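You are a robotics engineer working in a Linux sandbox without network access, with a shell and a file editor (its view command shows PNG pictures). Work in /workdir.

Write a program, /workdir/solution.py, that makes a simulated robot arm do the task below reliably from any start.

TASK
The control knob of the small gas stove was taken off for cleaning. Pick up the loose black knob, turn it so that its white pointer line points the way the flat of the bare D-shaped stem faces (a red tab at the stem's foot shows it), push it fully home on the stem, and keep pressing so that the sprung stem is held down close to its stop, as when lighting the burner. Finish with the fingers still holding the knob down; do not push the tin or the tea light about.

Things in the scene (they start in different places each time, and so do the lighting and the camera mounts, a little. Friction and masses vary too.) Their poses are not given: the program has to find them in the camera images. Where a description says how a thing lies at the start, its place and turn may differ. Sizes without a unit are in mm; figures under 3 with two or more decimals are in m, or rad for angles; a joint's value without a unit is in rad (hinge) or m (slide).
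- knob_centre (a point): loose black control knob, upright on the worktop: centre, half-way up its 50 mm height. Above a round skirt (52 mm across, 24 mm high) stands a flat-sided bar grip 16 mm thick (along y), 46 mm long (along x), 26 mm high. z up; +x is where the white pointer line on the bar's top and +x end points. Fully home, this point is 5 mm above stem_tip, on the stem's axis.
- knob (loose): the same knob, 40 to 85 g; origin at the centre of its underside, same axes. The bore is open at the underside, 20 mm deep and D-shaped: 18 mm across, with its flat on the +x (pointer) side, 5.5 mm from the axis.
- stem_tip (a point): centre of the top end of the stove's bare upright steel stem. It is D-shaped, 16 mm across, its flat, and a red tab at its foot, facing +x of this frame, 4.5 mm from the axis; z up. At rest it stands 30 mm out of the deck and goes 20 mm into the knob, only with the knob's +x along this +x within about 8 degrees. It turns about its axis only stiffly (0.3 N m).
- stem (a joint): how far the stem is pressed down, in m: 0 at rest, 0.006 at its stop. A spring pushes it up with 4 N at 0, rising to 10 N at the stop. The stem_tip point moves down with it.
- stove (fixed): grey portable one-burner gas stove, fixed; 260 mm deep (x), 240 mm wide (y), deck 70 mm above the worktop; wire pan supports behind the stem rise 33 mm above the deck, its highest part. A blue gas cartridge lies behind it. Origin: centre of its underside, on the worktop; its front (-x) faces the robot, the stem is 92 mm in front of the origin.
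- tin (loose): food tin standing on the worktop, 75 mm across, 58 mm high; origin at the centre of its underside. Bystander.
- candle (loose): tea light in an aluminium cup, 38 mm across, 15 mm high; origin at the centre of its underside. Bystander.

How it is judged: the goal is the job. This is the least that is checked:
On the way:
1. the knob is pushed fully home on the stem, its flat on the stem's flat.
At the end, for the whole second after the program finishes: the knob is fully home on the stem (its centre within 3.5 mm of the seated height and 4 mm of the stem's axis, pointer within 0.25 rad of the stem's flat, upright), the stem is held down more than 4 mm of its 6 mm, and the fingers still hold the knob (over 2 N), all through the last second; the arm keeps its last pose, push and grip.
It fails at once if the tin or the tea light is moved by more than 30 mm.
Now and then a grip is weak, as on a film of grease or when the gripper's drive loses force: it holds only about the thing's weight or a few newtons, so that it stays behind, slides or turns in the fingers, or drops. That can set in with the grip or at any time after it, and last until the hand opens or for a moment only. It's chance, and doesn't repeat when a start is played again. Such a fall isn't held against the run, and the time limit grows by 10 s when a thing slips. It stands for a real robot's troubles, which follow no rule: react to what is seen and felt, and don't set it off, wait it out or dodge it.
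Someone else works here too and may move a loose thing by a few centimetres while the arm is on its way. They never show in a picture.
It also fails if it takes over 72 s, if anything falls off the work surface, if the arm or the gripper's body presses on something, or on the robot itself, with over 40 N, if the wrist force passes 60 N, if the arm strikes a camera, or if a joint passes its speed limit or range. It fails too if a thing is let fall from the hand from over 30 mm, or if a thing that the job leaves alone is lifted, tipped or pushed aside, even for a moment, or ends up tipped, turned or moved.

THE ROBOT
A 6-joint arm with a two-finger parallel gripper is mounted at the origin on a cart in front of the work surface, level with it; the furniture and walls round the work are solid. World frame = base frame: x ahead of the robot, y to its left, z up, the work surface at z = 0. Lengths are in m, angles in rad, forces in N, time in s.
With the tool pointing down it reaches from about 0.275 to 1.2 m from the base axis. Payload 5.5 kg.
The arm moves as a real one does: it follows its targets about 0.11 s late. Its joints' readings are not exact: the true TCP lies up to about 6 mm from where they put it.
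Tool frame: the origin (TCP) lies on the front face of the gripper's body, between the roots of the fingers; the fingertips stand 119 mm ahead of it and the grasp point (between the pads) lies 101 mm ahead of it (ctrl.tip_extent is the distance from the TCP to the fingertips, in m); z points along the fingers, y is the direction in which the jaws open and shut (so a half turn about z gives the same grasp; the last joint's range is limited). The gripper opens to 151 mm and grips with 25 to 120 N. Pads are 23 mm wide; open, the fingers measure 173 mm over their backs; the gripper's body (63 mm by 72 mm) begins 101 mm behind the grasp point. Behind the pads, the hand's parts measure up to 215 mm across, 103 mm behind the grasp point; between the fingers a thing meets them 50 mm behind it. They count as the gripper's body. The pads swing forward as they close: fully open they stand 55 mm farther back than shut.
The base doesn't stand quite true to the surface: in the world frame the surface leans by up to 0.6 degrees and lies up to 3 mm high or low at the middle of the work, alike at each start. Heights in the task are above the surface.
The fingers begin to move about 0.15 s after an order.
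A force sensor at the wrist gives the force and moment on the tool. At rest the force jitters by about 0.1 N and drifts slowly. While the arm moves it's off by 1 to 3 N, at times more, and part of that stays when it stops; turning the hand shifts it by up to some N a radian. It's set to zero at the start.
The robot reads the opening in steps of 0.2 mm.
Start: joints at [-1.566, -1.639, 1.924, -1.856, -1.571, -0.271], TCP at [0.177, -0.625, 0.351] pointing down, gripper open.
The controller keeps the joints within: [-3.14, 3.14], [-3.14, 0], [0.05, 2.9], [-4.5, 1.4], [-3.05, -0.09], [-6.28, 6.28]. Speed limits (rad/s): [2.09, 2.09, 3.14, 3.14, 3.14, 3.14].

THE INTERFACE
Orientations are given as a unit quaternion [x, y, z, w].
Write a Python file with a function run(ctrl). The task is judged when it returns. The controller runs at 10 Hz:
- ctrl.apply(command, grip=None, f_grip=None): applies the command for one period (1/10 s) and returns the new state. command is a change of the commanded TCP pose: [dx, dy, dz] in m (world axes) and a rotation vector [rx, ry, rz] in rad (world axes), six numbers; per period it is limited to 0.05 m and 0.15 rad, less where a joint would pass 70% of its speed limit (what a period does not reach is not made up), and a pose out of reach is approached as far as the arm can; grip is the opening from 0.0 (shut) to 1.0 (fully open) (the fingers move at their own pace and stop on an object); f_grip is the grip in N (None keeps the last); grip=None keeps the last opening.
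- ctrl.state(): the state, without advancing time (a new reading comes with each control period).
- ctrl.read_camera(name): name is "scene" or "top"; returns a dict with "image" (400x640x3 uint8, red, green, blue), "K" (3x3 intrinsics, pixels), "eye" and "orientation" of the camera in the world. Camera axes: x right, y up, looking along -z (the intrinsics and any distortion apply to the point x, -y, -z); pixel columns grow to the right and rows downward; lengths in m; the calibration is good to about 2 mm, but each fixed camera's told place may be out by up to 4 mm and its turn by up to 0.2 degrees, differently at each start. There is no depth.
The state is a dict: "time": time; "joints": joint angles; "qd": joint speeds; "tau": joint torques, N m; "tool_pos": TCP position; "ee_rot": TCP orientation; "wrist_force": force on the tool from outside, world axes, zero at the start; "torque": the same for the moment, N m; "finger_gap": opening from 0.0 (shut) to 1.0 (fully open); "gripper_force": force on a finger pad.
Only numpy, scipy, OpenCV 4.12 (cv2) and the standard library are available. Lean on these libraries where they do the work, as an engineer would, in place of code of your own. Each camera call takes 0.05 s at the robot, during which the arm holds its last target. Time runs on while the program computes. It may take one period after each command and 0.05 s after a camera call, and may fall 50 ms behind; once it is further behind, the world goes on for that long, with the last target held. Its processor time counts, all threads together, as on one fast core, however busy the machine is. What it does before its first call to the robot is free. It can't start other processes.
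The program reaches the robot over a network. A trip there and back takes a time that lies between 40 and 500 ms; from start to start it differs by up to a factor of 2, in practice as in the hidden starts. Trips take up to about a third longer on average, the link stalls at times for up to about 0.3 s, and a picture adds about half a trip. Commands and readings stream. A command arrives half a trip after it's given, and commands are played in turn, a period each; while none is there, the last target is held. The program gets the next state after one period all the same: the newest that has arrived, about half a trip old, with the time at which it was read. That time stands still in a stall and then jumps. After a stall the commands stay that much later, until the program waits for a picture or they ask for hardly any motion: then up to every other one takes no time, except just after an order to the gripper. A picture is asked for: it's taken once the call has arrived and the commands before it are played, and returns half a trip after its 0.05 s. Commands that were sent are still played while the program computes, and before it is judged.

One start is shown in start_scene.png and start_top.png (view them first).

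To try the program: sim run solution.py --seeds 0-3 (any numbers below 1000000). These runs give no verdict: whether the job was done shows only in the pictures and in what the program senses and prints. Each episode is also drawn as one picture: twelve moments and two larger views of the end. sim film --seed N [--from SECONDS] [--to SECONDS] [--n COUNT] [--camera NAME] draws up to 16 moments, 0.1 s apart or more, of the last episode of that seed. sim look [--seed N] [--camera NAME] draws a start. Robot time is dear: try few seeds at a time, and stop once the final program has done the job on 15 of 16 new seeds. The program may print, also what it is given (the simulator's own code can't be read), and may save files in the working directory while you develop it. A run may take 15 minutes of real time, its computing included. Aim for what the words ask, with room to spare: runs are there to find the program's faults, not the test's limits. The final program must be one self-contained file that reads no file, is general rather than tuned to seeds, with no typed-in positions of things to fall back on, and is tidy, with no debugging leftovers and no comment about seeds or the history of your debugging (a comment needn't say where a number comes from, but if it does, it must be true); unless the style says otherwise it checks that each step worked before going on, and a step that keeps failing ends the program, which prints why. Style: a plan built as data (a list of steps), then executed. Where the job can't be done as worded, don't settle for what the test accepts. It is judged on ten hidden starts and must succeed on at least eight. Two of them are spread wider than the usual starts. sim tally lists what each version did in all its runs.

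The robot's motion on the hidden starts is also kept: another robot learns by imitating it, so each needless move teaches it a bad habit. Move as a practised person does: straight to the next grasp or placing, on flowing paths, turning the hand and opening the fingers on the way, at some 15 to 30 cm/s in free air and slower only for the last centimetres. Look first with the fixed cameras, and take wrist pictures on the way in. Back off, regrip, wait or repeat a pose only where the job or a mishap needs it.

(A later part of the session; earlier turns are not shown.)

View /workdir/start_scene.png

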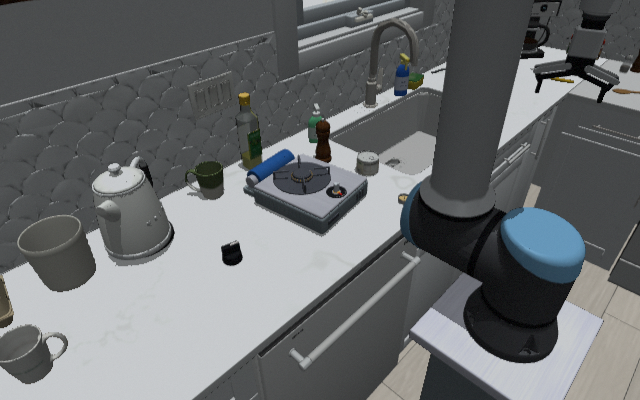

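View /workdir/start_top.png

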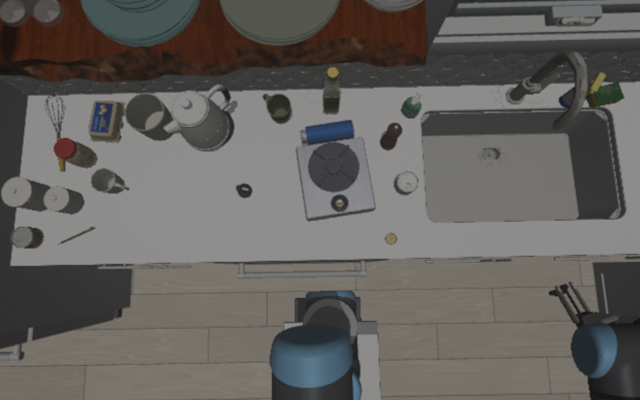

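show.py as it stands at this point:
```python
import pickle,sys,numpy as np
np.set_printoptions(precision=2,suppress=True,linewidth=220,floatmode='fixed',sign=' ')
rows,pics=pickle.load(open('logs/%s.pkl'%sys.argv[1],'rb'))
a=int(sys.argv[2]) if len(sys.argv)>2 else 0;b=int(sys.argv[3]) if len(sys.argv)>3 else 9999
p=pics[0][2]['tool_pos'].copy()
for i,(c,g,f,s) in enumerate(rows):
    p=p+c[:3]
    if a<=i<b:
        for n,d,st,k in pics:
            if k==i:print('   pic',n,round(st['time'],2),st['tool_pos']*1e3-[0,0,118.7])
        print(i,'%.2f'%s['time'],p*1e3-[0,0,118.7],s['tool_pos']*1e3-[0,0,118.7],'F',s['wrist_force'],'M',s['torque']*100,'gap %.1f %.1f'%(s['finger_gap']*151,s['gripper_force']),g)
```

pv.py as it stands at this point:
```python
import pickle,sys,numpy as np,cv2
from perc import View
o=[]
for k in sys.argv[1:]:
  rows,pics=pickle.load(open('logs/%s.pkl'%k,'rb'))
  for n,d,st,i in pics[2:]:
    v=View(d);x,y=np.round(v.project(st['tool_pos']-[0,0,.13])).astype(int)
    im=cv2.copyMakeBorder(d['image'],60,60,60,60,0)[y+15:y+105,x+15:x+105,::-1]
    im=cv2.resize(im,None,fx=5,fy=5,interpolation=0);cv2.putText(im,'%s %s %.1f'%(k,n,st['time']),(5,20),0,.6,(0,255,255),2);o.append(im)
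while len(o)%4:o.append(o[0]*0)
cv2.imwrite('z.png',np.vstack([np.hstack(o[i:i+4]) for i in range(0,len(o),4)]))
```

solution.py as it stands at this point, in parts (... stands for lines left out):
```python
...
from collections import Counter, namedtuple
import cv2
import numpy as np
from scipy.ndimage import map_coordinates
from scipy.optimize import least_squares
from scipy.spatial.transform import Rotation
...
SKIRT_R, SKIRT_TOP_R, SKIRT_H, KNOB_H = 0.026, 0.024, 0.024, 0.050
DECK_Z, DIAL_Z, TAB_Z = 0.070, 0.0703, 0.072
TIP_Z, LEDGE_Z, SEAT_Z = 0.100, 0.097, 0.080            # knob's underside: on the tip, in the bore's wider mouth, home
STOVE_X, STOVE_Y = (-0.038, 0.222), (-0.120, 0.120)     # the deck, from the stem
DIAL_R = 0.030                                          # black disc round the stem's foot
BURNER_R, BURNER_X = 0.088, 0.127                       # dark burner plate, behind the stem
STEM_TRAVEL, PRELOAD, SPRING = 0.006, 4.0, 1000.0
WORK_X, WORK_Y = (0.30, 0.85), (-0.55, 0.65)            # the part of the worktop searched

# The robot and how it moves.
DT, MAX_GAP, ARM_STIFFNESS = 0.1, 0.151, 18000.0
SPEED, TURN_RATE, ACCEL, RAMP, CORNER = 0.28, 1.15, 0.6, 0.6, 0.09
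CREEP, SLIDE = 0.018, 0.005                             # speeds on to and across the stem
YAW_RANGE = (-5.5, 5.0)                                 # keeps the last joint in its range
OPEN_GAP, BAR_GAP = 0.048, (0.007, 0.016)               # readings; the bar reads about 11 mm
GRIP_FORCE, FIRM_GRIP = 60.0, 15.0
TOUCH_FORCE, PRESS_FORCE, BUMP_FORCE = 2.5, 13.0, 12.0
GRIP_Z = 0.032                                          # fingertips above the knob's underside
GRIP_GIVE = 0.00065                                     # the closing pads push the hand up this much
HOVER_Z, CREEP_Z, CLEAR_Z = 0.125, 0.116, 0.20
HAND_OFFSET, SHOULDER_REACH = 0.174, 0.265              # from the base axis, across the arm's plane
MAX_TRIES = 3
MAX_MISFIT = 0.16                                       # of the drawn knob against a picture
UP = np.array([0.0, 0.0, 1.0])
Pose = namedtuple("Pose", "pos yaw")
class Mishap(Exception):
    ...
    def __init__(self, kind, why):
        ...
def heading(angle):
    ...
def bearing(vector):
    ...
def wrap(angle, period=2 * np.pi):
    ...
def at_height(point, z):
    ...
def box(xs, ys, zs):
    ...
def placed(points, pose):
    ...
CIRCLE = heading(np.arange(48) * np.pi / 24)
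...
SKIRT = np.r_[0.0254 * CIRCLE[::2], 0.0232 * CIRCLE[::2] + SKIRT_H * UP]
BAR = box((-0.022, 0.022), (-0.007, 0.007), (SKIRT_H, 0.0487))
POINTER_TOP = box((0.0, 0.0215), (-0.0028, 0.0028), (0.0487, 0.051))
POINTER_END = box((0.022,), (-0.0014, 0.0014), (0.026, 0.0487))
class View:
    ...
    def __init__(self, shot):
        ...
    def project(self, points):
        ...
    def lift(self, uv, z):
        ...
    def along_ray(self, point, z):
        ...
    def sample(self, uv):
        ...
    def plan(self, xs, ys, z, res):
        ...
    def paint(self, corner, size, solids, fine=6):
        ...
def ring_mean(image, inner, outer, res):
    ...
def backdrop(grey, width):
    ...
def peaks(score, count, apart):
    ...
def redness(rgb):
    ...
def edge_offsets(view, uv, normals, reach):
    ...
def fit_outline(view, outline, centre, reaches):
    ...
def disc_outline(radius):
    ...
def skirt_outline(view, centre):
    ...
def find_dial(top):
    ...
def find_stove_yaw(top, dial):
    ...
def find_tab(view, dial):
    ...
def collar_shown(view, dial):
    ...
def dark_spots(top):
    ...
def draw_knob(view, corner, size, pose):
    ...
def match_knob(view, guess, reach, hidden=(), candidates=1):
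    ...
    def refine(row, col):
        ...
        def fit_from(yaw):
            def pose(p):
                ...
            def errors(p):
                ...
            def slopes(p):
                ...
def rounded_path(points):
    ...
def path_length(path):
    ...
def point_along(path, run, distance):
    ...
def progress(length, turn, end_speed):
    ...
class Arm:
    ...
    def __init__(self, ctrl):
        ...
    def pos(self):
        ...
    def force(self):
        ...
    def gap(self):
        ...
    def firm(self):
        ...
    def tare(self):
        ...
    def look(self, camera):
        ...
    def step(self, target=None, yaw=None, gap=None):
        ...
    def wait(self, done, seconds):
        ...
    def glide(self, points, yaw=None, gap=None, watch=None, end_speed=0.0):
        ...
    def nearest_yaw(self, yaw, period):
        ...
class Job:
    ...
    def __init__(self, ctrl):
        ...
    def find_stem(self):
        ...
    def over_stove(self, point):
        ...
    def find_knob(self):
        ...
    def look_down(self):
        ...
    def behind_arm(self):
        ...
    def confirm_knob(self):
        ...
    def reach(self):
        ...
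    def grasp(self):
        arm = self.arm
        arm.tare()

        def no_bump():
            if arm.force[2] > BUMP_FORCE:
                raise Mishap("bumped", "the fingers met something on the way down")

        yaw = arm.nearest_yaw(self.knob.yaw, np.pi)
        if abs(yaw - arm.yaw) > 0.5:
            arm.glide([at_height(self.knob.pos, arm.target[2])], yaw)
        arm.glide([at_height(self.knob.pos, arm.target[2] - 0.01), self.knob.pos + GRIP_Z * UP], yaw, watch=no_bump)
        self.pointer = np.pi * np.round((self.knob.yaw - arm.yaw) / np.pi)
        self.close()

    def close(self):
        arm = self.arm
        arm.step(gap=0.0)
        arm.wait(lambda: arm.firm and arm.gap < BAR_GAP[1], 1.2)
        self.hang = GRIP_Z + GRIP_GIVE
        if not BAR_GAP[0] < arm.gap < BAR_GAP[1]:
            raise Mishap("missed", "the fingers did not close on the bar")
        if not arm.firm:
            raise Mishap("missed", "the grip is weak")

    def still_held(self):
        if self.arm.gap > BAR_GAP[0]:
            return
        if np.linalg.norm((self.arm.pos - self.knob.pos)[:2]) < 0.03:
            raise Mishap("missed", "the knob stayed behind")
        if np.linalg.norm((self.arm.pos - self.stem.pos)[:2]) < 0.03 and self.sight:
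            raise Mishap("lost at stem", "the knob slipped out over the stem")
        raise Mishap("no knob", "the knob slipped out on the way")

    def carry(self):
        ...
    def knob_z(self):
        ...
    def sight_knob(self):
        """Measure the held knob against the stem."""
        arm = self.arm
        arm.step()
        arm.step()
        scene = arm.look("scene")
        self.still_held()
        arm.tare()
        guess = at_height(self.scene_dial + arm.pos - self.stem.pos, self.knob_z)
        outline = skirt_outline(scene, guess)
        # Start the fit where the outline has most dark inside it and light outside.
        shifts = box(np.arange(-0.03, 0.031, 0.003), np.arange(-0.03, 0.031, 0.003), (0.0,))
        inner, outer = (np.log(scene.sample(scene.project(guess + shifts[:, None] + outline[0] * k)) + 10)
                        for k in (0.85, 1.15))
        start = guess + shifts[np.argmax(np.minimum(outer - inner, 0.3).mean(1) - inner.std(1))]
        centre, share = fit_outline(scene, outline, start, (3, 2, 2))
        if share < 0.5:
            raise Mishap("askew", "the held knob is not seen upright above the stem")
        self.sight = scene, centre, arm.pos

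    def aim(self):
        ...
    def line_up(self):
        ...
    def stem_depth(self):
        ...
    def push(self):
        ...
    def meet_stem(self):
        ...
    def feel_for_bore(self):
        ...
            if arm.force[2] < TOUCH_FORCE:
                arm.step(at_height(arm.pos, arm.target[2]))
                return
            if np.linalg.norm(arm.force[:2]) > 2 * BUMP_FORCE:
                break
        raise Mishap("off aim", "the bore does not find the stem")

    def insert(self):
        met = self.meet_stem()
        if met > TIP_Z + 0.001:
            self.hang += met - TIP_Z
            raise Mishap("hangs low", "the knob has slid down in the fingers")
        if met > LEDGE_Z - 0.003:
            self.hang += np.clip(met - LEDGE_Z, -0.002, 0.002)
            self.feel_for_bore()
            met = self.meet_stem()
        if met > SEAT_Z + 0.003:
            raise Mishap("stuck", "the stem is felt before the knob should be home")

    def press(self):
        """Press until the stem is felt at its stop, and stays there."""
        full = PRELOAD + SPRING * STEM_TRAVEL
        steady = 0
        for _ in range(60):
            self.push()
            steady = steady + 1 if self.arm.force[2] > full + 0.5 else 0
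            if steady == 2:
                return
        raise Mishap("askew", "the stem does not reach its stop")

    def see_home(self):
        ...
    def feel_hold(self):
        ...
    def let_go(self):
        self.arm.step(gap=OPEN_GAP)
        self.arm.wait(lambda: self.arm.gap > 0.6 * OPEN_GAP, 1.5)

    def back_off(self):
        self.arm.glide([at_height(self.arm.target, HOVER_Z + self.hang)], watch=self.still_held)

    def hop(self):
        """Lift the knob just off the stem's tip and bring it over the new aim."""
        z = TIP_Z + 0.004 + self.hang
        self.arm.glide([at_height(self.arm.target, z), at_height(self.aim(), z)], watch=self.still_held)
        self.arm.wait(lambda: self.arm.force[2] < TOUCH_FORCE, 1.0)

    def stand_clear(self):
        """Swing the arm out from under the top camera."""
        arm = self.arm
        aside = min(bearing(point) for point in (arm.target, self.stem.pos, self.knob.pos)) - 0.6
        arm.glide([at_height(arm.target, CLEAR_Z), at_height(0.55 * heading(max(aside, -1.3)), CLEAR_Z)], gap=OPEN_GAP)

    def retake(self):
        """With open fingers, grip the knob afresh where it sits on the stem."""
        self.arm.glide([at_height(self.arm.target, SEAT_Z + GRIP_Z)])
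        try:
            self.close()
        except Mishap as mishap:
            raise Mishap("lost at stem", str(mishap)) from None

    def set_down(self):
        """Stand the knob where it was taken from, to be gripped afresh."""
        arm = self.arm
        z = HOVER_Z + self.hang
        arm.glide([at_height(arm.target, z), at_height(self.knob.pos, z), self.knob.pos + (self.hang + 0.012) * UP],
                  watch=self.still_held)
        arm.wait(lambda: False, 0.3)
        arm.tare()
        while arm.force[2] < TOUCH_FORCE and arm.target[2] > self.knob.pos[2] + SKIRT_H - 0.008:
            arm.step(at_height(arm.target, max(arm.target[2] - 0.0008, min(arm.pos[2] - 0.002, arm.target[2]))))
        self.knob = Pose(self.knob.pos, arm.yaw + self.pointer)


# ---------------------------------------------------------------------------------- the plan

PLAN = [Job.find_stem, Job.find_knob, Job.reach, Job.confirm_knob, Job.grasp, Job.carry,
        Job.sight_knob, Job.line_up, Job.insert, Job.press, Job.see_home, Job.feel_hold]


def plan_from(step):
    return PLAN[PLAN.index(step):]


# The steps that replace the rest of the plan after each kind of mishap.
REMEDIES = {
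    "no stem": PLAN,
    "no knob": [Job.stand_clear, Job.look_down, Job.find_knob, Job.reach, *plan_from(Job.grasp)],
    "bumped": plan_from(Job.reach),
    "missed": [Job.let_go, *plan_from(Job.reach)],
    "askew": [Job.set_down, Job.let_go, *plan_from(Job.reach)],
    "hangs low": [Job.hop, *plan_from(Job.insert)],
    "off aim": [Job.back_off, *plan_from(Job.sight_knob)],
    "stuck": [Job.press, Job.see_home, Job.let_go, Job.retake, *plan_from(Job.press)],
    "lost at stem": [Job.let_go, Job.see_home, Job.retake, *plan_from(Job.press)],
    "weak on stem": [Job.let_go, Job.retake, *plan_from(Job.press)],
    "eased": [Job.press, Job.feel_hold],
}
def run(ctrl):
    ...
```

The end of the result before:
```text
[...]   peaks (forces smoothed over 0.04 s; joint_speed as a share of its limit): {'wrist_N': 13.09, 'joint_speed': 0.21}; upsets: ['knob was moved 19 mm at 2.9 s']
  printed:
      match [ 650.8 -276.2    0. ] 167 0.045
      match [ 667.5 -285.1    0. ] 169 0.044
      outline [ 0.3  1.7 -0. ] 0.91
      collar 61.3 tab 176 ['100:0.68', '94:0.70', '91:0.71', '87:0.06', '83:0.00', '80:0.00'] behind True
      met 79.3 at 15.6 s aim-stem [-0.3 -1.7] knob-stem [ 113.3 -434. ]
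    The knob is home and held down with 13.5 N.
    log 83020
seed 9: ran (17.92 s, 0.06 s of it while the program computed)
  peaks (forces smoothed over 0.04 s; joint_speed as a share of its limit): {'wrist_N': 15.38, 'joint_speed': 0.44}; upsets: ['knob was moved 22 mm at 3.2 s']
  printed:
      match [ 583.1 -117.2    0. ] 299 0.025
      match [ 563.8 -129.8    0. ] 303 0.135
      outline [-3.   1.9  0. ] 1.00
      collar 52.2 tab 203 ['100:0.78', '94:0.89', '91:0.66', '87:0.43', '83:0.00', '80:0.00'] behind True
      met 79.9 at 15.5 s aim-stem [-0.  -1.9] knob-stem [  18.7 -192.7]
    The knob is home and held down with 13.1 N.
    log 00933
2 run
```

```bash
cd /workdir; python3 show.py 25319 26 48| cut -c1-150; python3 show.py 25319 | tail -62 | cut -c1-150 | awk 'NR%2==0'; python3 pv.py 25319 
```

View /workdir/z.png

```text
26 3.38 [ 366.98 -218.86  110.51] [ 342.53 -239.84  122.91] F [ 1.08 -1.05  0.93] M [-13.17  12.42  -2.03] gap 48.1 0.0 None
27 3.48 [ 379.54 -208.19   96.21] [ 352.40 -231.65  119.17] F [ 0.62 -2.33 -0.59] M [-8.58  6.77 -0.68] gap 48.1 0.0 None
28 3.58 [ 388.21 -200.81   77.60] [ 364.91 -221.25  111.37] F [ 0.87 -0.36  0.73] M [-1.21 -2.20 -0.50] gap 48.1 0.0 None
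29 3.66 [ 392.55 -197.13   59.01] [ 375.28 -212.49  100.77] F [ 0.73 -0.63  1.47] M [  9.80 -11.64  -1.85] gap 48.1 0.0 None
30 3.77 [ 394.07 -195.84   44.55] [ 386.28 -203.02   80.79] F [ 0.42 -0.18  1.43] M [ 12.18 -16.64  -1.37] gap 48.1 0.0 None
31 3.86 [ 394.41 -195.55   35.87] [ 390.80 -198.93   65.54] F [ 1.70 -0.42 -1.74] M [ 12.19 -12.81  -2.16] gap 48.1 0.0 None
32 3.98 [ 394.45 -195.51   32.40] [ 393.50 -196.23   47.72] F [ 1.37 -0.67 -1.77] M [ 5.32 -6.56 -0.94] gap 48.1 0.0 None
33 4.07 [ 394.46 -195.51   32.00] [ 394.14 -195.60   38.66] F [ 0.50 -1.39 -0.09] M [ 3.24 -3.39 -1.31] gap 48.1 0.0 None
34 4.17 [ 394.46 -195.51   32.00] [ 394.29 -195.38   33.40] F [ 0.64 -0.91 -0.11] M [ 1.78 -1.33 -2.02] gap 48.1 0.0 0.0
35 4.27 [ 394.46 -195.51   32.00] [ 394.37 -195.42   32.21] F [ 1.52 -0.36 -0.09] M [ 0.69 -1.83 -0.93] gap 48.1 0.0 None
36 4.38 [ 394.46 -195.51   32.00] [ 394.44 -195.48   32.00] F [ 1.15 -0.74  0.06] M [-0.53 -1.81 -1.18] gap 44.2 0.0 None
37 4.47 [ 394.46 -195.51   32.00] [ 394.45 -195.50   31.99] F [ 1.08 -0.72 -0.04] M [-0.25 -2.64 -1.08] gap 29.6 0.0 None
38 4.58 [ 394.46 -195.51   32.00] [ 394.60 -195.66   32.24] F [-1.29  2.95 24.14] M [153.60 133.15  -3.49] gap 13.1 44.6 None
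39 4.67 [ 394.46 -195.51   32.45] [ 394.86 -195.94   32.64] F [-0.24  1.11 11.46] M [72.21 49.71 -2.98] gap 11.9 61.4 None
40 4.78 [ 394.46 -195.51   36.33] [ 394.84 -195.93   32.67] F [ 1.01 -0.26  7.49] M [14.22  3.13 -0.17] gap 11.9 61.0 None
41 4.87 [ 394.46 -195.51   46.14] [ 394.60 -195.67   32.89] F [ 0.58 -0.86 -1.24] M [ 2.12  2.19 -0.93] gap 11.9 60.9 None
42 4.97 [ 394.46 -195.51   62.80] [ 394.31 -195.36   36.29] F [ 1.72 -0.39 -1.97] M [ 0.99 -0.53 -0.07] gap 11.9 60.9 None
43 5.08 [ 395.32 -195.07   85.36] [ 394.29 -195.33   45.15] F [ 0.78 -0.01 -1.18] M [ 2.46 -0.71 -1.79] gap 11.9 60.9 None
44 5.17 [ 400.62 -192.37  110.63] [ 394.43 -195.36   58.95] F [ 1.96  1.06 -3.19] M [ 0.16  0.41 -1.68] gap 11.9 60.9 None
45 5.28 [ 412.79 -186.16  133.12] [ 395.78 -194.90   81.59] F [ 0.75 -0.41 -1.75] M [-5.53 12.59 -1.48] gap 11.9 60.9 None
46 5.38 [ 431.78 -176.49  148.53] [ 400.87 -192.55  105.77] F [-0.69 -0.38 -0.27] M [-11.64  21.22  -0.91] gap 11.9 60.9 None
47 5.47 [ 454.33 -165.00  155.98] [ 410.81 -187.68  126.60] F [ 0.85 -2.12  0.27] M [-13.35  23.23  -1.24] gap 11.9 60.9 None
95 11.71 [ 575.69 -104.97  128.95] [ 576.88 -106.34  128.73] F [-0.88 -1.85  7.70] M [-35.69  93.83  -2.37] gap 10.9 67.1 None
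97 12.03 [ 575.11 -104.28  129.38] [ 576.37 -105.72  129.42] F [ 0.20 -3.11  7.18] M [-93.92  43.09  -1.96] gap 10.9 67.0 None
99 12.22 [ 574.84 -103.56  129.65] [ 576.00 -105.25  129.72] F [ 0.48 -3.03  6.95] M [-91.39  27.29  -0.40] gap 10.9 67.0 None
101 12.43 [ 574.02 -103.69  129.65] [ 575.39 -104.50  130.09] F [ 1.00 -2.72  6.03] M [-71.45  10.57  -2.69] gap 10.9 66.9 None
103 12.62 [ 574.11 -104.63  129.65] [ 575.09 -103.98  130.36] F [ 1.76 -4.04  5.97] M [-134.63  -19.52   -1.54] gap 10.9 66.9 None
105 12.82 [ 574.98 -105.04  129.65] [ 574.58 -104.28  130.45] F [ 2.82 -2.01  6.15] M [-51.34 -69.35  -0.32] gap 10.9 66.9 None
107 12.95 [ 575.88 -104.67  129.65] [ 574.74 -104.87  130.25] F [ 1.15  0.03  6.31] M [50.44  6.50 -2.93] gap 10.9 66.9 None
109 13.22 [ 576.32 -103.79  129.65] [ 575.69 -105.12  130.12] F [-0.66 -1.68  6.24] M [-31.83  70.23  -1.67] gap 10.9 66.9 None
111 13.42 [ 576.13 -102.82  129.65] [ 576.27 -104.68  130.13] F [-1.72 -4.33  6.32] M [-137.29  131.64   -2.80] gap 10.9 66.9 None
113 13.62 [ 575.44 -102.11  129.65] [ 576.36 -103.93  130.14] F [-3.28 -6.62  6.29] M [-241.39  195.88   -3.95] gap 10.9 66.9 None
115 13.83 [ 574.49 -101.86  129.65] [ 575.94 -103.17  130.20] F [-2.40 -8.42  6.45] M [-327.00  155.60   -2.69] gap 10.9 66.9 None
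117 14.03 [ 573.53 -102.11  129.65] [ 575.38 -102.89  130.44] F [ 0.05 -9.63  6.15] M [-376.66   51.23   -1.35] gap 10.9 66.8 None
119 14.22 [ 572.79 -102.76  129.65] [ 574.72 -102.89  130.67] F [ 2.78 -9.40  5.87] M [-365.77  -77.23   -0.50] gap 10.9 66.8 None
121 14.43 [ 572.40 -103.68  129.65] [ 573.94 -103.23  130.75] F [ 4.38 -7.38  5.80] M [-287.77 -139.46    0.16] gap 10.9 66.8 None
123 14.63 [ 572.44 -104.67  129.65] [ 573.38 -103.86  130.71] F [ 5.20 -4.68  5.83] M [-170.90 -169.36    0.34] gap 10.9 66.8 None
125 14.83 [ 572.87 -105.56  129.65] [ 573.08 -104.60  130.54] F [ 3.61 -2.75  5.64] M [ -77.84 -106.25    0.08] gap 10.9 66.8 None
127 15.03 [ 573.61 -106.23  129.65] [ 573.05 -105.35  130.28] F [ 1.06 -0.96  6.26] M [ 4.59 -4.50 -2.01] gap 10.9 66.9 None
129 15.21 [ 574.55 -106.56  129.65] [ 573.40 -105.92  130.11] F [ 0.26 -0.30  6.41] M [26.96 34.85 -2.29] gap 10.9 66.9 None
131 15.43 [ 573.78 -106.31  129.65] [ 574.09 -106.43  129.72] F [ 1.36 -1.53 -0.66] M [ -9.67 -17.64  -1.06] gap 10.9 66.0 None
133 15.63 [ 573.78 -106.31  126.05] [ 574.65 -106.54  129.61] F [ 1.00 -1.26 -0.45] M [-1.74 -6.82 -2.48] gap 10.9 66.0 None
135 15.82 [ 573.78 -106.31  123.79] [ 573.94 -106.39  128.07] F [ 2.37 -1.79 -0.31] M [-25.11 -54.48  -1.77] gap 10.9 66.0 None
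137 16.02 [ 573.78 -106.31  120.75] [ 573.94 -106.40  124.77] F [ 2.90 -2.21 -0.08] M [-35.61 -79.50  -2.22] gap 10.9 66.0 None
139 16.23 [ 573.78 -106.31  118.54] [ 573.99 -106.42  122.63] F [ 2.29 -1.69 -0.23] M [-31.56 -74.05  -1.40] gap 10.9 66.0 None
141 16.43 [ 573.78 -106.31  115.62] [ 574.01 -106.43  119.72] F [ 3.24 -2.08  0.33] M [-38.96 -97.27  -0.98] gap 10.9 66.0 None
143 16.62 [ 573.78 -106.31  113.13] [ 574.05 -106.44  117.46] F [ 3.32 -2.18  0.41] M [ -35.49 -100.91   -2.44] gap 10.9 66.0 None
145 16.82 [ 573.78 -106.31  111.15] [ 574.14 -106.48  114.84] F [ 1.67 -1.23  4.82] M [ -0.79 -38.10  -1.92] gap 10.9 66.6 None
147 17.03 [ 573.78 -106.31  110.27] [ 574.18 -106.50  112.60] F [ 0.73 -0.77  6.98] M [16.09 -4.13 -2.42] gap 10.9 67.0 None
149 17.23 [ 573.78 -106.31  109.72] [ 574.21 -106.51  111.25] F [ 0.59 -0.22  8.43] M [24.51 14.88 -2.95] gap 10.9 67.2 None
151 17.43 [ 573.78 -106.31  109.61] [ 574.24 -106.52  110.69] F [ 0.34  0.03  8.86] M [30.18 24.66 -2.32] gap 10.9 67.3 None
153 17.63 [ 573.78 -106.31  109.47] [ 574.24 -106.52  110.42] F [ 0.44 -0.09  9.61] M [32.89 33.66 -0.00] gap 10.9 67.4 None
155 17.83 [ 573.78 -106.31  109.47] [ 574.30 -106.55  110.37] F [-0.52  0.16 11.58] M [45.06 63.89 -2.32] gap 10.9 67.6 None
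```

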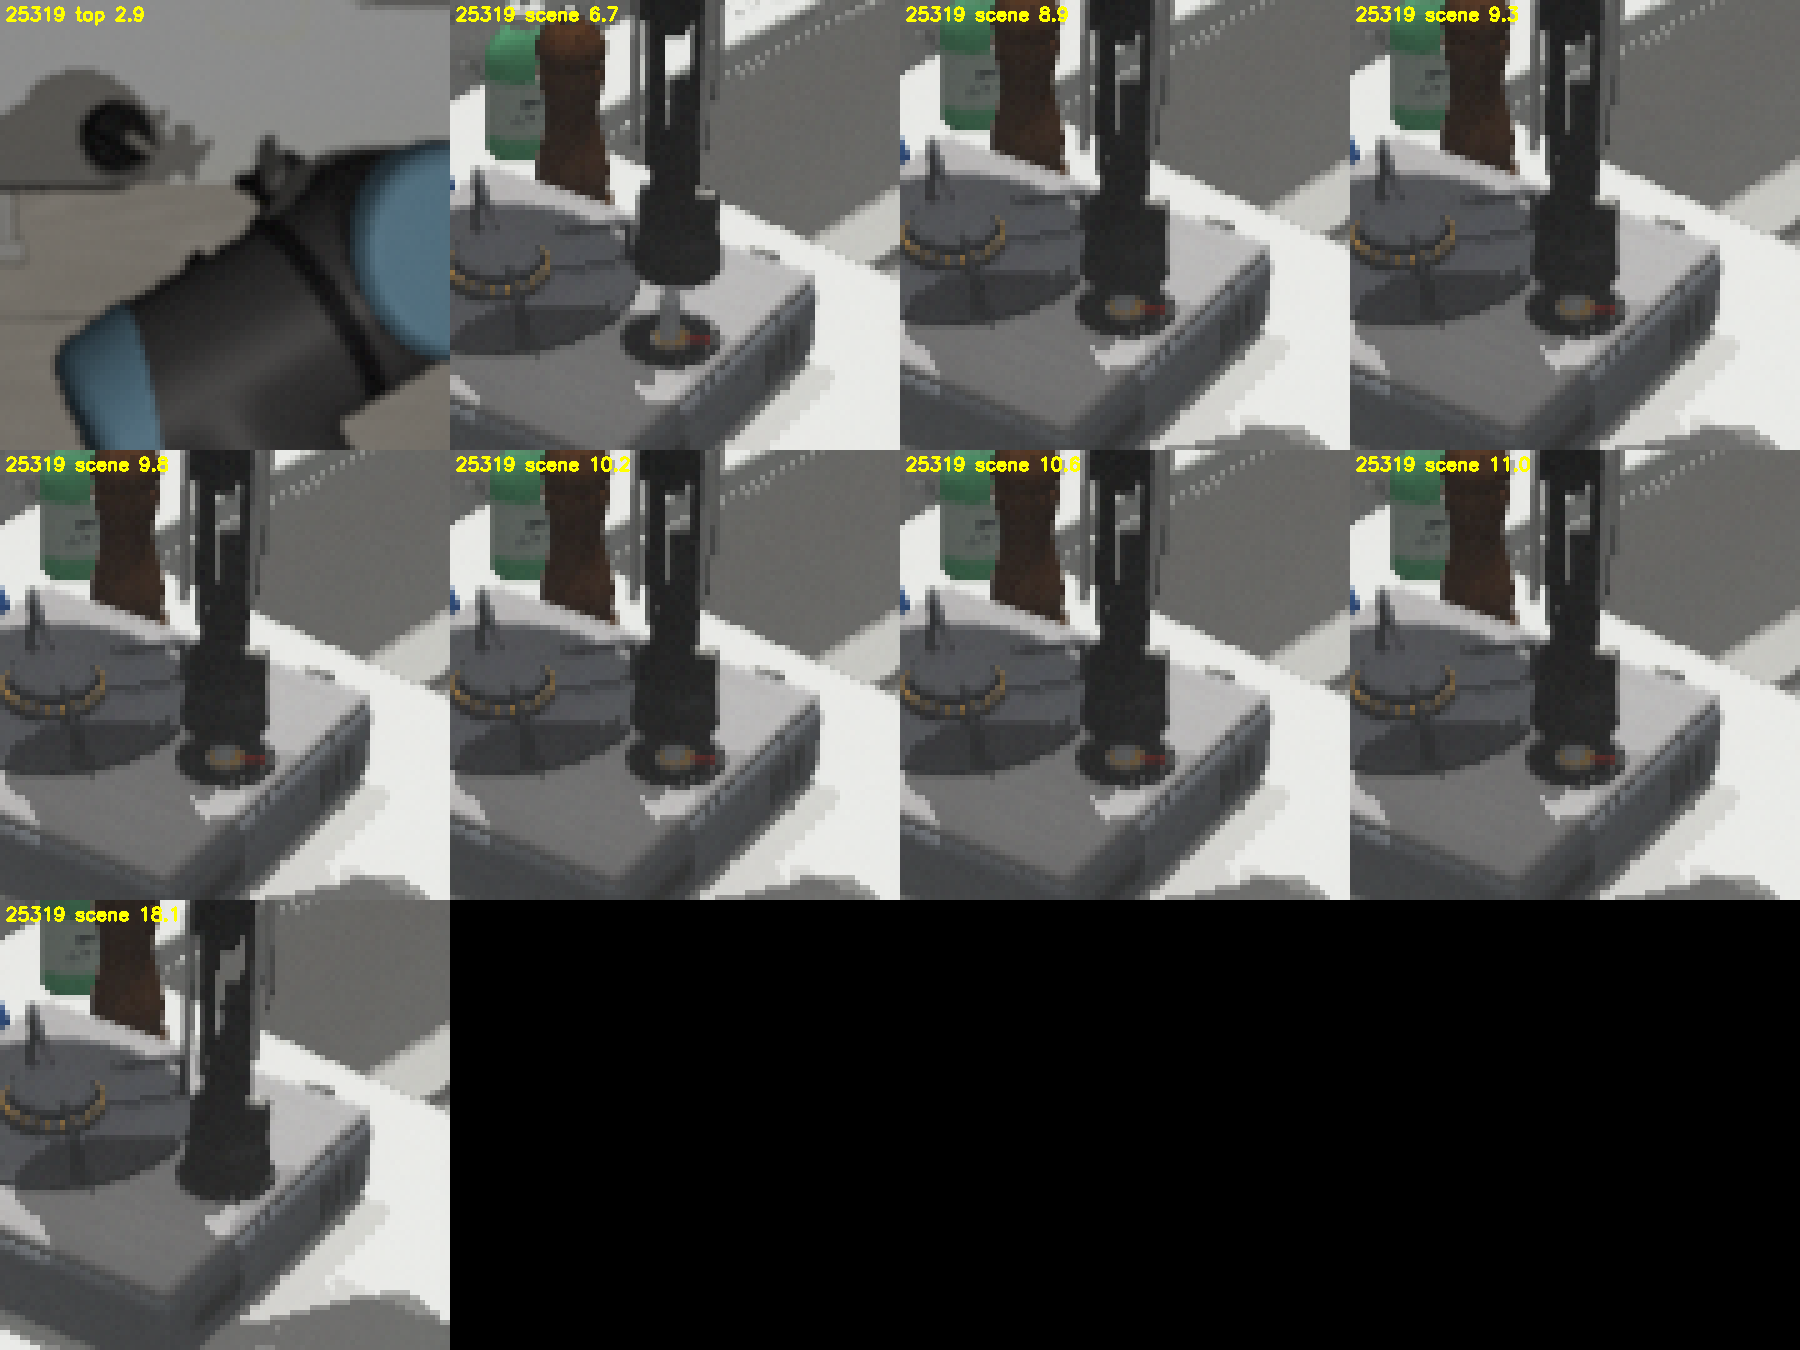

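```bash
cd /workdir; python3 show.py 25319 46 80| cut -c1-150
```

```text
46 5.38 [ 431.78 -176.49  148.53] [ 400.87 -192.55  105.77] F [-0.69 -0.38 -0.27] M [-11.64  21.22  -0.91] gap 11.9 60.9 None
47 5.47 [ 454.33 -165.00  155.98] [ 410.81 -187.68  126.60] F [ 0.85 -2.12  0.27] M [-13.35  23.23  -1.24] gap 11.9 60.9 None
48 5.58 [ 477.84 -153.01  157.65] [ 429.40 -178.37  144.95] F [ 0.61 -0.74  1.19] M [-9.75 12.80 -2.93] gap 11.9 60.9 None
49 5.67 [ 501.43 -140.99  157.65] [ 448.97 -168.43  153.64] F [ 2.64 -0.92  1.96] M [-4.26  3.02 -1.44] gap 11.9 60.9 None
50 5.78 [ 524.61 -129.18  157.65] [ 473.87 -155.63  157.32] F [ 0.55  0.46 -0.80] M [-1.07 -0.02 -2.39] gap 11.9 60.9 None
51 5.88 [ 544.74 -118.92  157.65] [ 497.25 -143.58  157.84] F [-0.20  0.19 -0.86] M [ 0.67 -4.10 -1.89] gap 11.9 60.9 None
52 5.97 [ 559.59 -111.35  157.65] [ 520.14 -131.83  157.84] F [ 1.29 -0.89 -0.19] M [  5.51 -11.62  -2.19] gap 11.9 60.9 None
53 6.08 [ 568.33 -106.90  157.65] [ 540.45 -121.38  157.77] F [ 1.35 -1.90 -2.17] M [  9.19 -20.99  -1.80] gap 11.9 60.9 None
54 6.17 [ 571.78 -105.14  157.65] [ 554.97 -113.87  157.69] F [ 2.44 -1.09 -0.89] M [ 11.29 -26.16  -3.18] gap 11.9 60.9 None
55 6.26 [ 572.18 -104.93  157.65] [ 564.67 -108.82  157.62] F [ 3.21 -0.56 -0.31] M [ 11.91 -26.29  -2.60] gap 11.9 60.9 None
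56 6.38 [ 572.18 -104.93  157.65] [ 570.57 -105.74  157.62] F [ 2.59 -1.22 -0.53] M [  5.42 -15.56  -1.36] gap 11.9 60.9 None
57 6.47 [ 572.18 -104.93  157.65] [ 571.86 -105.06  157.58] F [ 1.63 -0.97 -0.84] M [ 0.83 -7.01 -2.98] gap 11.9 60.9 None
   pic scene 6.69 [ 572.16 -104.91  157.59]
58 6.79 [ 572.56 -105.05  157.63] [ 572.16 -104.92  157.60] F [ 1.13 -1.13 -0.63] M [-1.47 -1.67 -2.62] gap 11.9 60.9 None
59 6.90 [ 574.79 -105.72  156.64] [ 572.20 -104.93  157.60] F [ 1.15 -1.22 -0.48] M [-1.22 -1.48 -1.83] gap 15.7 5.0 None
60 7.00 [ 576.40 -106.21  153.40] [ 572.71 -105.07  157.49] F [ 0.79 -0.91 -0.50] M [ 1.03  2.34 -2.89] gap 10.9 65.8 None
61 7.10 [ 576.81 -106.33  150.39] [ 574.36 -105.58  156.64] F [ 1.02 -1.30 -0.21] M [-2.42 -3.15 -1.84] gap 10.9 65.8 None
62 7.19 [ 576.86 -106.35  148.65] [ 575.81 -106.04  154.42] F [ 1.33 -1.21  0.52] M [-1.46 -5.06 -2.33] gap 10.9 65.8 None
63 7.30 [ 576.86 -106.35  147.45] [ 576.59 -106.27  151.22] F [ 1.08 -1.82 -0.88] M [-0.77 -4.38 -3.17] gap 10.9 65.8 None
64 7.40 [ 576.86 -106.35  146.25] [ 576.76 -106.31  149.10] F [ 0.97 -1.02 -0.50] M [-1.41 -2.36 -2.60] gap 10.9 65.8 None
65 7.50 [ 576.86 -106.35  145.05] [ 576.81 -106.32  147.71] F [ 1.24 -0.85 -0.38] M [-0.79 -3.41 -0.92] gap 10.9 65.8 None
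66 7.59 [ 576.86 -106.35  143.85] [ 576.83 -106.33  146.61] F [ 1.38 -0.82 -0.40] M [-0.26 -2.87 -2.23] gap 10.9 65.8 None
67 7.70 [ 576.86 -106.35  142.65] [ 576.83 -106.33  145.31] F [ 1.00 -1.30 -0.71] M [-1.88 -3.65 -3.84] gap 10.9 65.8 None
68 7.79 [ 576.86 -106.35  141.45] [ 576.83 -106.33  144.21] F [ 1.33 -1.40 -0.36] M [-0.03 -2.63 -1.83] gap 10.9 65.8 None
69 7.88 [ 576.86 -106.35  140.25] [ 576.83 -106.33  143.11] F [ 1.09 -0.87 -0.17] M [-0.67 -1.66 -2.62] gap 10.9 65.8 None
70 7.97 [ 576.86 -106.35  139.05] [ 576.83 -106.33  142.01] F [ 1.34 -1.17 -0.48] M [-1.26 -1.98 -2.79] gap 10.9 65.8 None
71 8.10 [ 576.86 -106.35  137.85] [ 576.83 -106.33  140.51] F [ 0.96 -1.08 -0.48] M [-0.91 -1.64 -1.70] gap 10.9 65.8 None
72 8.19 [ 576.86 -106.35  136.65] [ 576.83 -106.33  139.41] F [ 0.92 -1.26 -0.45] M [-2.27 -2.78 -0.23] gap 10.9 65.8 None
73 8.30 [ 576.86 -106.35  135.45] [ 576.83 -106.33  138.11] F [ 1.12 -1.44 -0.07] M [ 0.52 -2.89 -2.56] gap 10.9 65.8 None
74 8.39 [ 576.86 -106.35  134.25] [ 576.83 -106.33  137.01] F [ 1.08 -1.43 -0.07] M [-0.04 -1.32 -1.36] gap 10.9 65.8 None
75 8.50 [ 576.86 -106.35  133.05] [ 576.95 -106.38  135.93] F [ 0.33 -0.77  3.85] M [23.52 38.20 -3.79] gap 10.9 66.5 None
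76 8.60 [ 576.86 -106.35  133.05] [ 576.99 -106.40  134.82] F [ 0.38 -0.48  5.08] M [29.22 47.14 -5.32] gap 10.9 66.7 None
77 8.70 [ 576.86 -106.35  133.05] [ 576.84 -106.41  133.53] F [ 0.06 -1.58  3.38] M [-19.86  61.25  -3.07] gap 10.9 66.4 None
   pic scene 8.93 [ 576.88 -106.43  133.21]
78 9.03 [ 576.86 -106.35  133.05] [ 576.88 -106.43  133.22] F [-0.45 -1.33  3.59] M [-10.17  81.93  -4.71] gap 10.9 66.5 None
79 9.12 [ 576.86 -106.35  133.05] [ 576.88 -106.43  133.22] F [-0.64 -1.27  3.76] M [-11.25  83.25  -3.35] gap 10.9 66.5 None
```

```bash
cd /workdir; python3 - <<'E'
s=open('solution.py').read()
def rep(a,b):
    global s
    assert s.count(a)==1,a
    s=s.replace(a,b)
def between(a,b,new):
    global s
    i=s.index(a);j=s.index(b,i);s=s[:i]+new+s[j:]
between('    def insert(self)','    def press(self)','''    def insert(self):
        met = self.meet_stem()
        if met > LEDGE_Z - 0.003:
            if abs(met - LEDGE_Z) > 0.002:
                # On the tip or in the mouth: taking the mean is near enough to hit the mouth next.
                self.hang += met - (TIP_Z + LEDGE_Z) / 2
                raise Mishap("off aim", "the knob has shifted in the fingers")
            self.hang += met - LEDGE_Z
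            self.feel_for_bore()
            met = self.meet_stem()
        if met > SEAT_Z + 0.003:
            raise Mishap("stuck", "the stem is felt before the knob should be home")

''')
between('    def hop(self)','    def stand_clear','')
rep('''    "hangs low": [Job.hop, *plan_from(Job.insert)],
''','')
rep('"stuck": [Job.press, Job.see_home','"stuck": [Job.see_home')
rep('''    "bumped": plan_from(Job.reach),
''','''    "empty": plan_from(Job.reach),
    "weak": [Job.let_go, *plan_from(Job.close)],
''')
rep('Mishap("bumped"','Mishap("empty"')
rep('Mishap("missed", "the knob stayed','Mishap("empty", "the knob stayed')
rep('Mishap("missed", "the grip is weak','Mishap("weak", "the grip is weak')
rep('''/ np.pi)
        self.close()
''','''/ np.pi)
        self.hang = GRIP_Z + GRIP_GIVE + WORKTOP_SLOPE * (self.stem.pos[0] - self.knob.pos[0])
''')
rep('''1.2)
        self.hang = GRIP_Z + GRIP_GIVE
''','''1.2)
''')
rep('''SEAT_Z + GRIP_Z)])
''','''SEAT_Z + GRIP_Z)])
        self.hang = GRIP_Z
''')
rep("Job.grasp, Job.carry,\n        Job.sight_knob","Job.grasp, Job.close,\n        Job.carry, Job.sight_knob")
rep("WORK_X, WORK_Y = ","WORKTOP_SLOPE = 0.004                                   # its rise along x, found by touch\nWORK_X, WORK_Y = ")
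rep("(0.007, 0.016)   ","(0.007, 0.019)   ")
rep("self.sight = scene, centre, arm.pos","self.sight = scene, centre, arm.target")
rep("self.scene_dial + arm.pos - self.stem.pos, self.knob_z)","self.scene_dial + arm.target - self.stem.pos, HOVER_Z)")
rep("(self.hang + 0.012) * UP","(self.hang + 0.018) * UP")
rep("if share < 0.5:\n            raise Mishap(\"askew\"","if share < 0.45:\n            raise Mishap(\"askew\"")
open('solution.py','w').write(s)
E
cat > fault.py <<'E'

_apply=Arm.step
F={'done':False,'n':0}
def _step(a,target=None,yaw=None,gap=None):
    j=JOB[0]
    if not F['done'] and j.hang is not None and a.firm and WHEN(j,a):
        F['done']=True;F['n']=HOLD+1;gap=WIDE;print('  FAULT at',a.state['time'],a.pos*1e3)
    elif F['n']>0:
        F['n']-=1
        if F['n']==1 and gap is None: gap=0.
    _apply(a,target,yaw,gap)
Arm.step=_step
JOB=[];_i=Job.__init__
def _init(s,c):_i(s,c);JOB.append(s)
Job.__init__=_init
hd=lambda a,p:np.linalg.norm((a.target-p)[:2])
E
t(){ (cat solution.py spy.py fault.py; echo "WHEN=lambda j,a:$2; HOLD=$3; WIDE=$4"; cat logwrap.py) > dev$1.py; sim run dev$1.py --seeds $1 | grep -v '^1 run'; }
t 13 "True" 4 .02; t 14 "hd(a,j.knob.pos)>.05" 3 .02; t 15 "hd(a,j.stem.pos)<.15" 3 .02;  t 16 "j.sight and j.knob_z<.103" 3 .02
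```

```text
seed 13: ran (19.0 s, 0.07 s of it while the program computed)
  peaks (forces smoothed over 0.04 s; joint_speed as a share of its limit): {'wrist_N': 16.41, 'joint_speed': 0.44}; upsets: ['knob was moved 32 mm at 2.5 s']
  printed:
      match [ 579.5 -236.1    0. ] 296 0.018
      match [ 557.  -261.6    0. ] 298 0.029
      FAULT at 5.3083 [ 562.3 -262.4   32.6]
    6.2 s, carry: the knob stayed behind
      match [ 558.6 -261.8    0. ] 298 0.031
      outline [-2.   4.2  0. ] 0.95
      met 80.0 at 16.8 s aim-stem [ 5.  -4.2] knob-stem [  33.9 -298. ]
    The knob is home and held down with 16.8 N.
    log 36403
seed 13 drawn, picture: /workdir/pics/film_37_13.png
seed 14: ran (17.9 s, 0.36 s of it while the program computed)
  peaks (forces smoothed over 0.04 s; joint_speed as a share of its limit): {'wrist_N': 51.62, 'joint_speed': 0.44}
  printed:
      match [ 628.4 -136.1    0. ] 254 0.040
      match [ 637.9 -146.7    0. ] 312 0.128
    6.5 s, grasp: the fingers met something on the way down
      match [ 641.2 -145.3    0. ] 310 0.131
      FAULT at 10.3667 [ 631.1 -138.3  117.1]
    11.2 s, carry: the knob slipped out on the way
      match [ 588.4 -341.3    0. ] 195 0.164
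      match [851.1 199.2   0. ] 276 0.484
      match [ 838.8 -215.6    0. ] 319 0.231
      match [ 391.9 -516.5    0. ] 271 0.229
      match [ 435.2 -317.5    0. ] 216 0.380
    13.8 s, find_knob: no upright knob is seen
      match [ 588.3 -340.8    0. ] 195 0.163
      match [850.7 199.    0. ] 283 0.490
      match [ 838.4 -215.9    0. ] 311 0.233
      match [365.4 178.    0. ] 69 0.295
      match [824.9 616.5   0. ] 295 0.255
    15.8 s, find_knob: no upright knob is seen
      match [ 588.5 -340.4    0. ] 197 0.163
      match [851.  198.8   0. ] 284 0.478
      match [ 838.9 -215.8    0. ] 305 0.234
      match [364.4 174.2   0. ] 199 0.306
      match [825.6 616.6   0. ] 113 0.260
    16.4 s, find_knob: no upright knob is seen
    Giving up: find_knob failed 3 times.
    log 58721
seed 14 drawn, picture: /workdir/pics/film_38_14.png
seed 15: ran (15.79 s, 0.37 s of it while the program computed)
  peaks (forces smoothed over 0.04 s; joint_speed as a share of its limit): {'wrist_N': 15.58, 'joint_speed': 0.31}
  printed:
      match [ 627.3 -243.4    0. ] 162 0.019
      match [ 619.3 -242.1    0. ] 159 0.033
      FAULT at 7.0 [ 594.1 -112.3  157.3]
    8.5 s, sight_knob: the knob slipped out on the way
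      match [439.4 145.8   0. ] 158 0.232
      match [ 828.1 -258.3    0. ] 338 0.339
      match [ 301.6 -512.3    0. ] 23 0.426
      match [826.2 615.1   0. ] 98 0.276
      match [853.3 193.5   0. ] 80 0.529
    11.9 s, find_knob: no upright knob is seen
      match [439.6 145.9   0. ] 159 0.234
      match [ 827.4 -258.2    0. ] 340 0.341
      match [825.9 615.3   0. ] 94 0.274
      match [853.  193.7   0. ] 78 0.529
      match [ 416.5 -207.9    0. ] 205 0.413
    13.6 s, find_knob: no upright knob is seen
      match [439.  146.5   0. ] 158 0.232
      match [ 827.4 -258.2    0. ] 340 0.341
      match [826.  615.2   0. ] 97 0.275
      match [853.2 193.5   0. ] 81 0.528
      match [ 416.5 -207.9    0. ] 205 0.416
    14.3 s, find_knob: no upright knob is seen
    Giving up: find_knob failed 3 times.
    log 67536
seed 15 drawn, picture: /workdir/pics/film_39_15.png
seed 16: ran (14.12 s, 0.07 s of it while the program computed)
  peaks (forces smoothed over 0.04 s; joint_speed as a share of its limit): {'wrist_N': 15.63, 'joint_speed': 0.35}; upsets: ['knob was moved 20 mm at 1.9 s']
  printed:
      match [ 449.5 -298.6    0. ] 53 0.032
      match [ 469.1 -302.5    0. ] 55 0.025
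      outline [-0.3  1.3  0. ] 0.98
      FAULT at 9.1167 [477.2  73.6 135.6]
      met 93.9 at 9.9 s aim-stem [6.3 1.7] knob-stem [  -1.7 -374.5]
    9.9 s, insert: the stem is felt before the knob should be home
    The knob is home and held down with 14.2 N.
    log 85617
seed 16 drawn, picture: /workdir/pics/film_40_16.png
```

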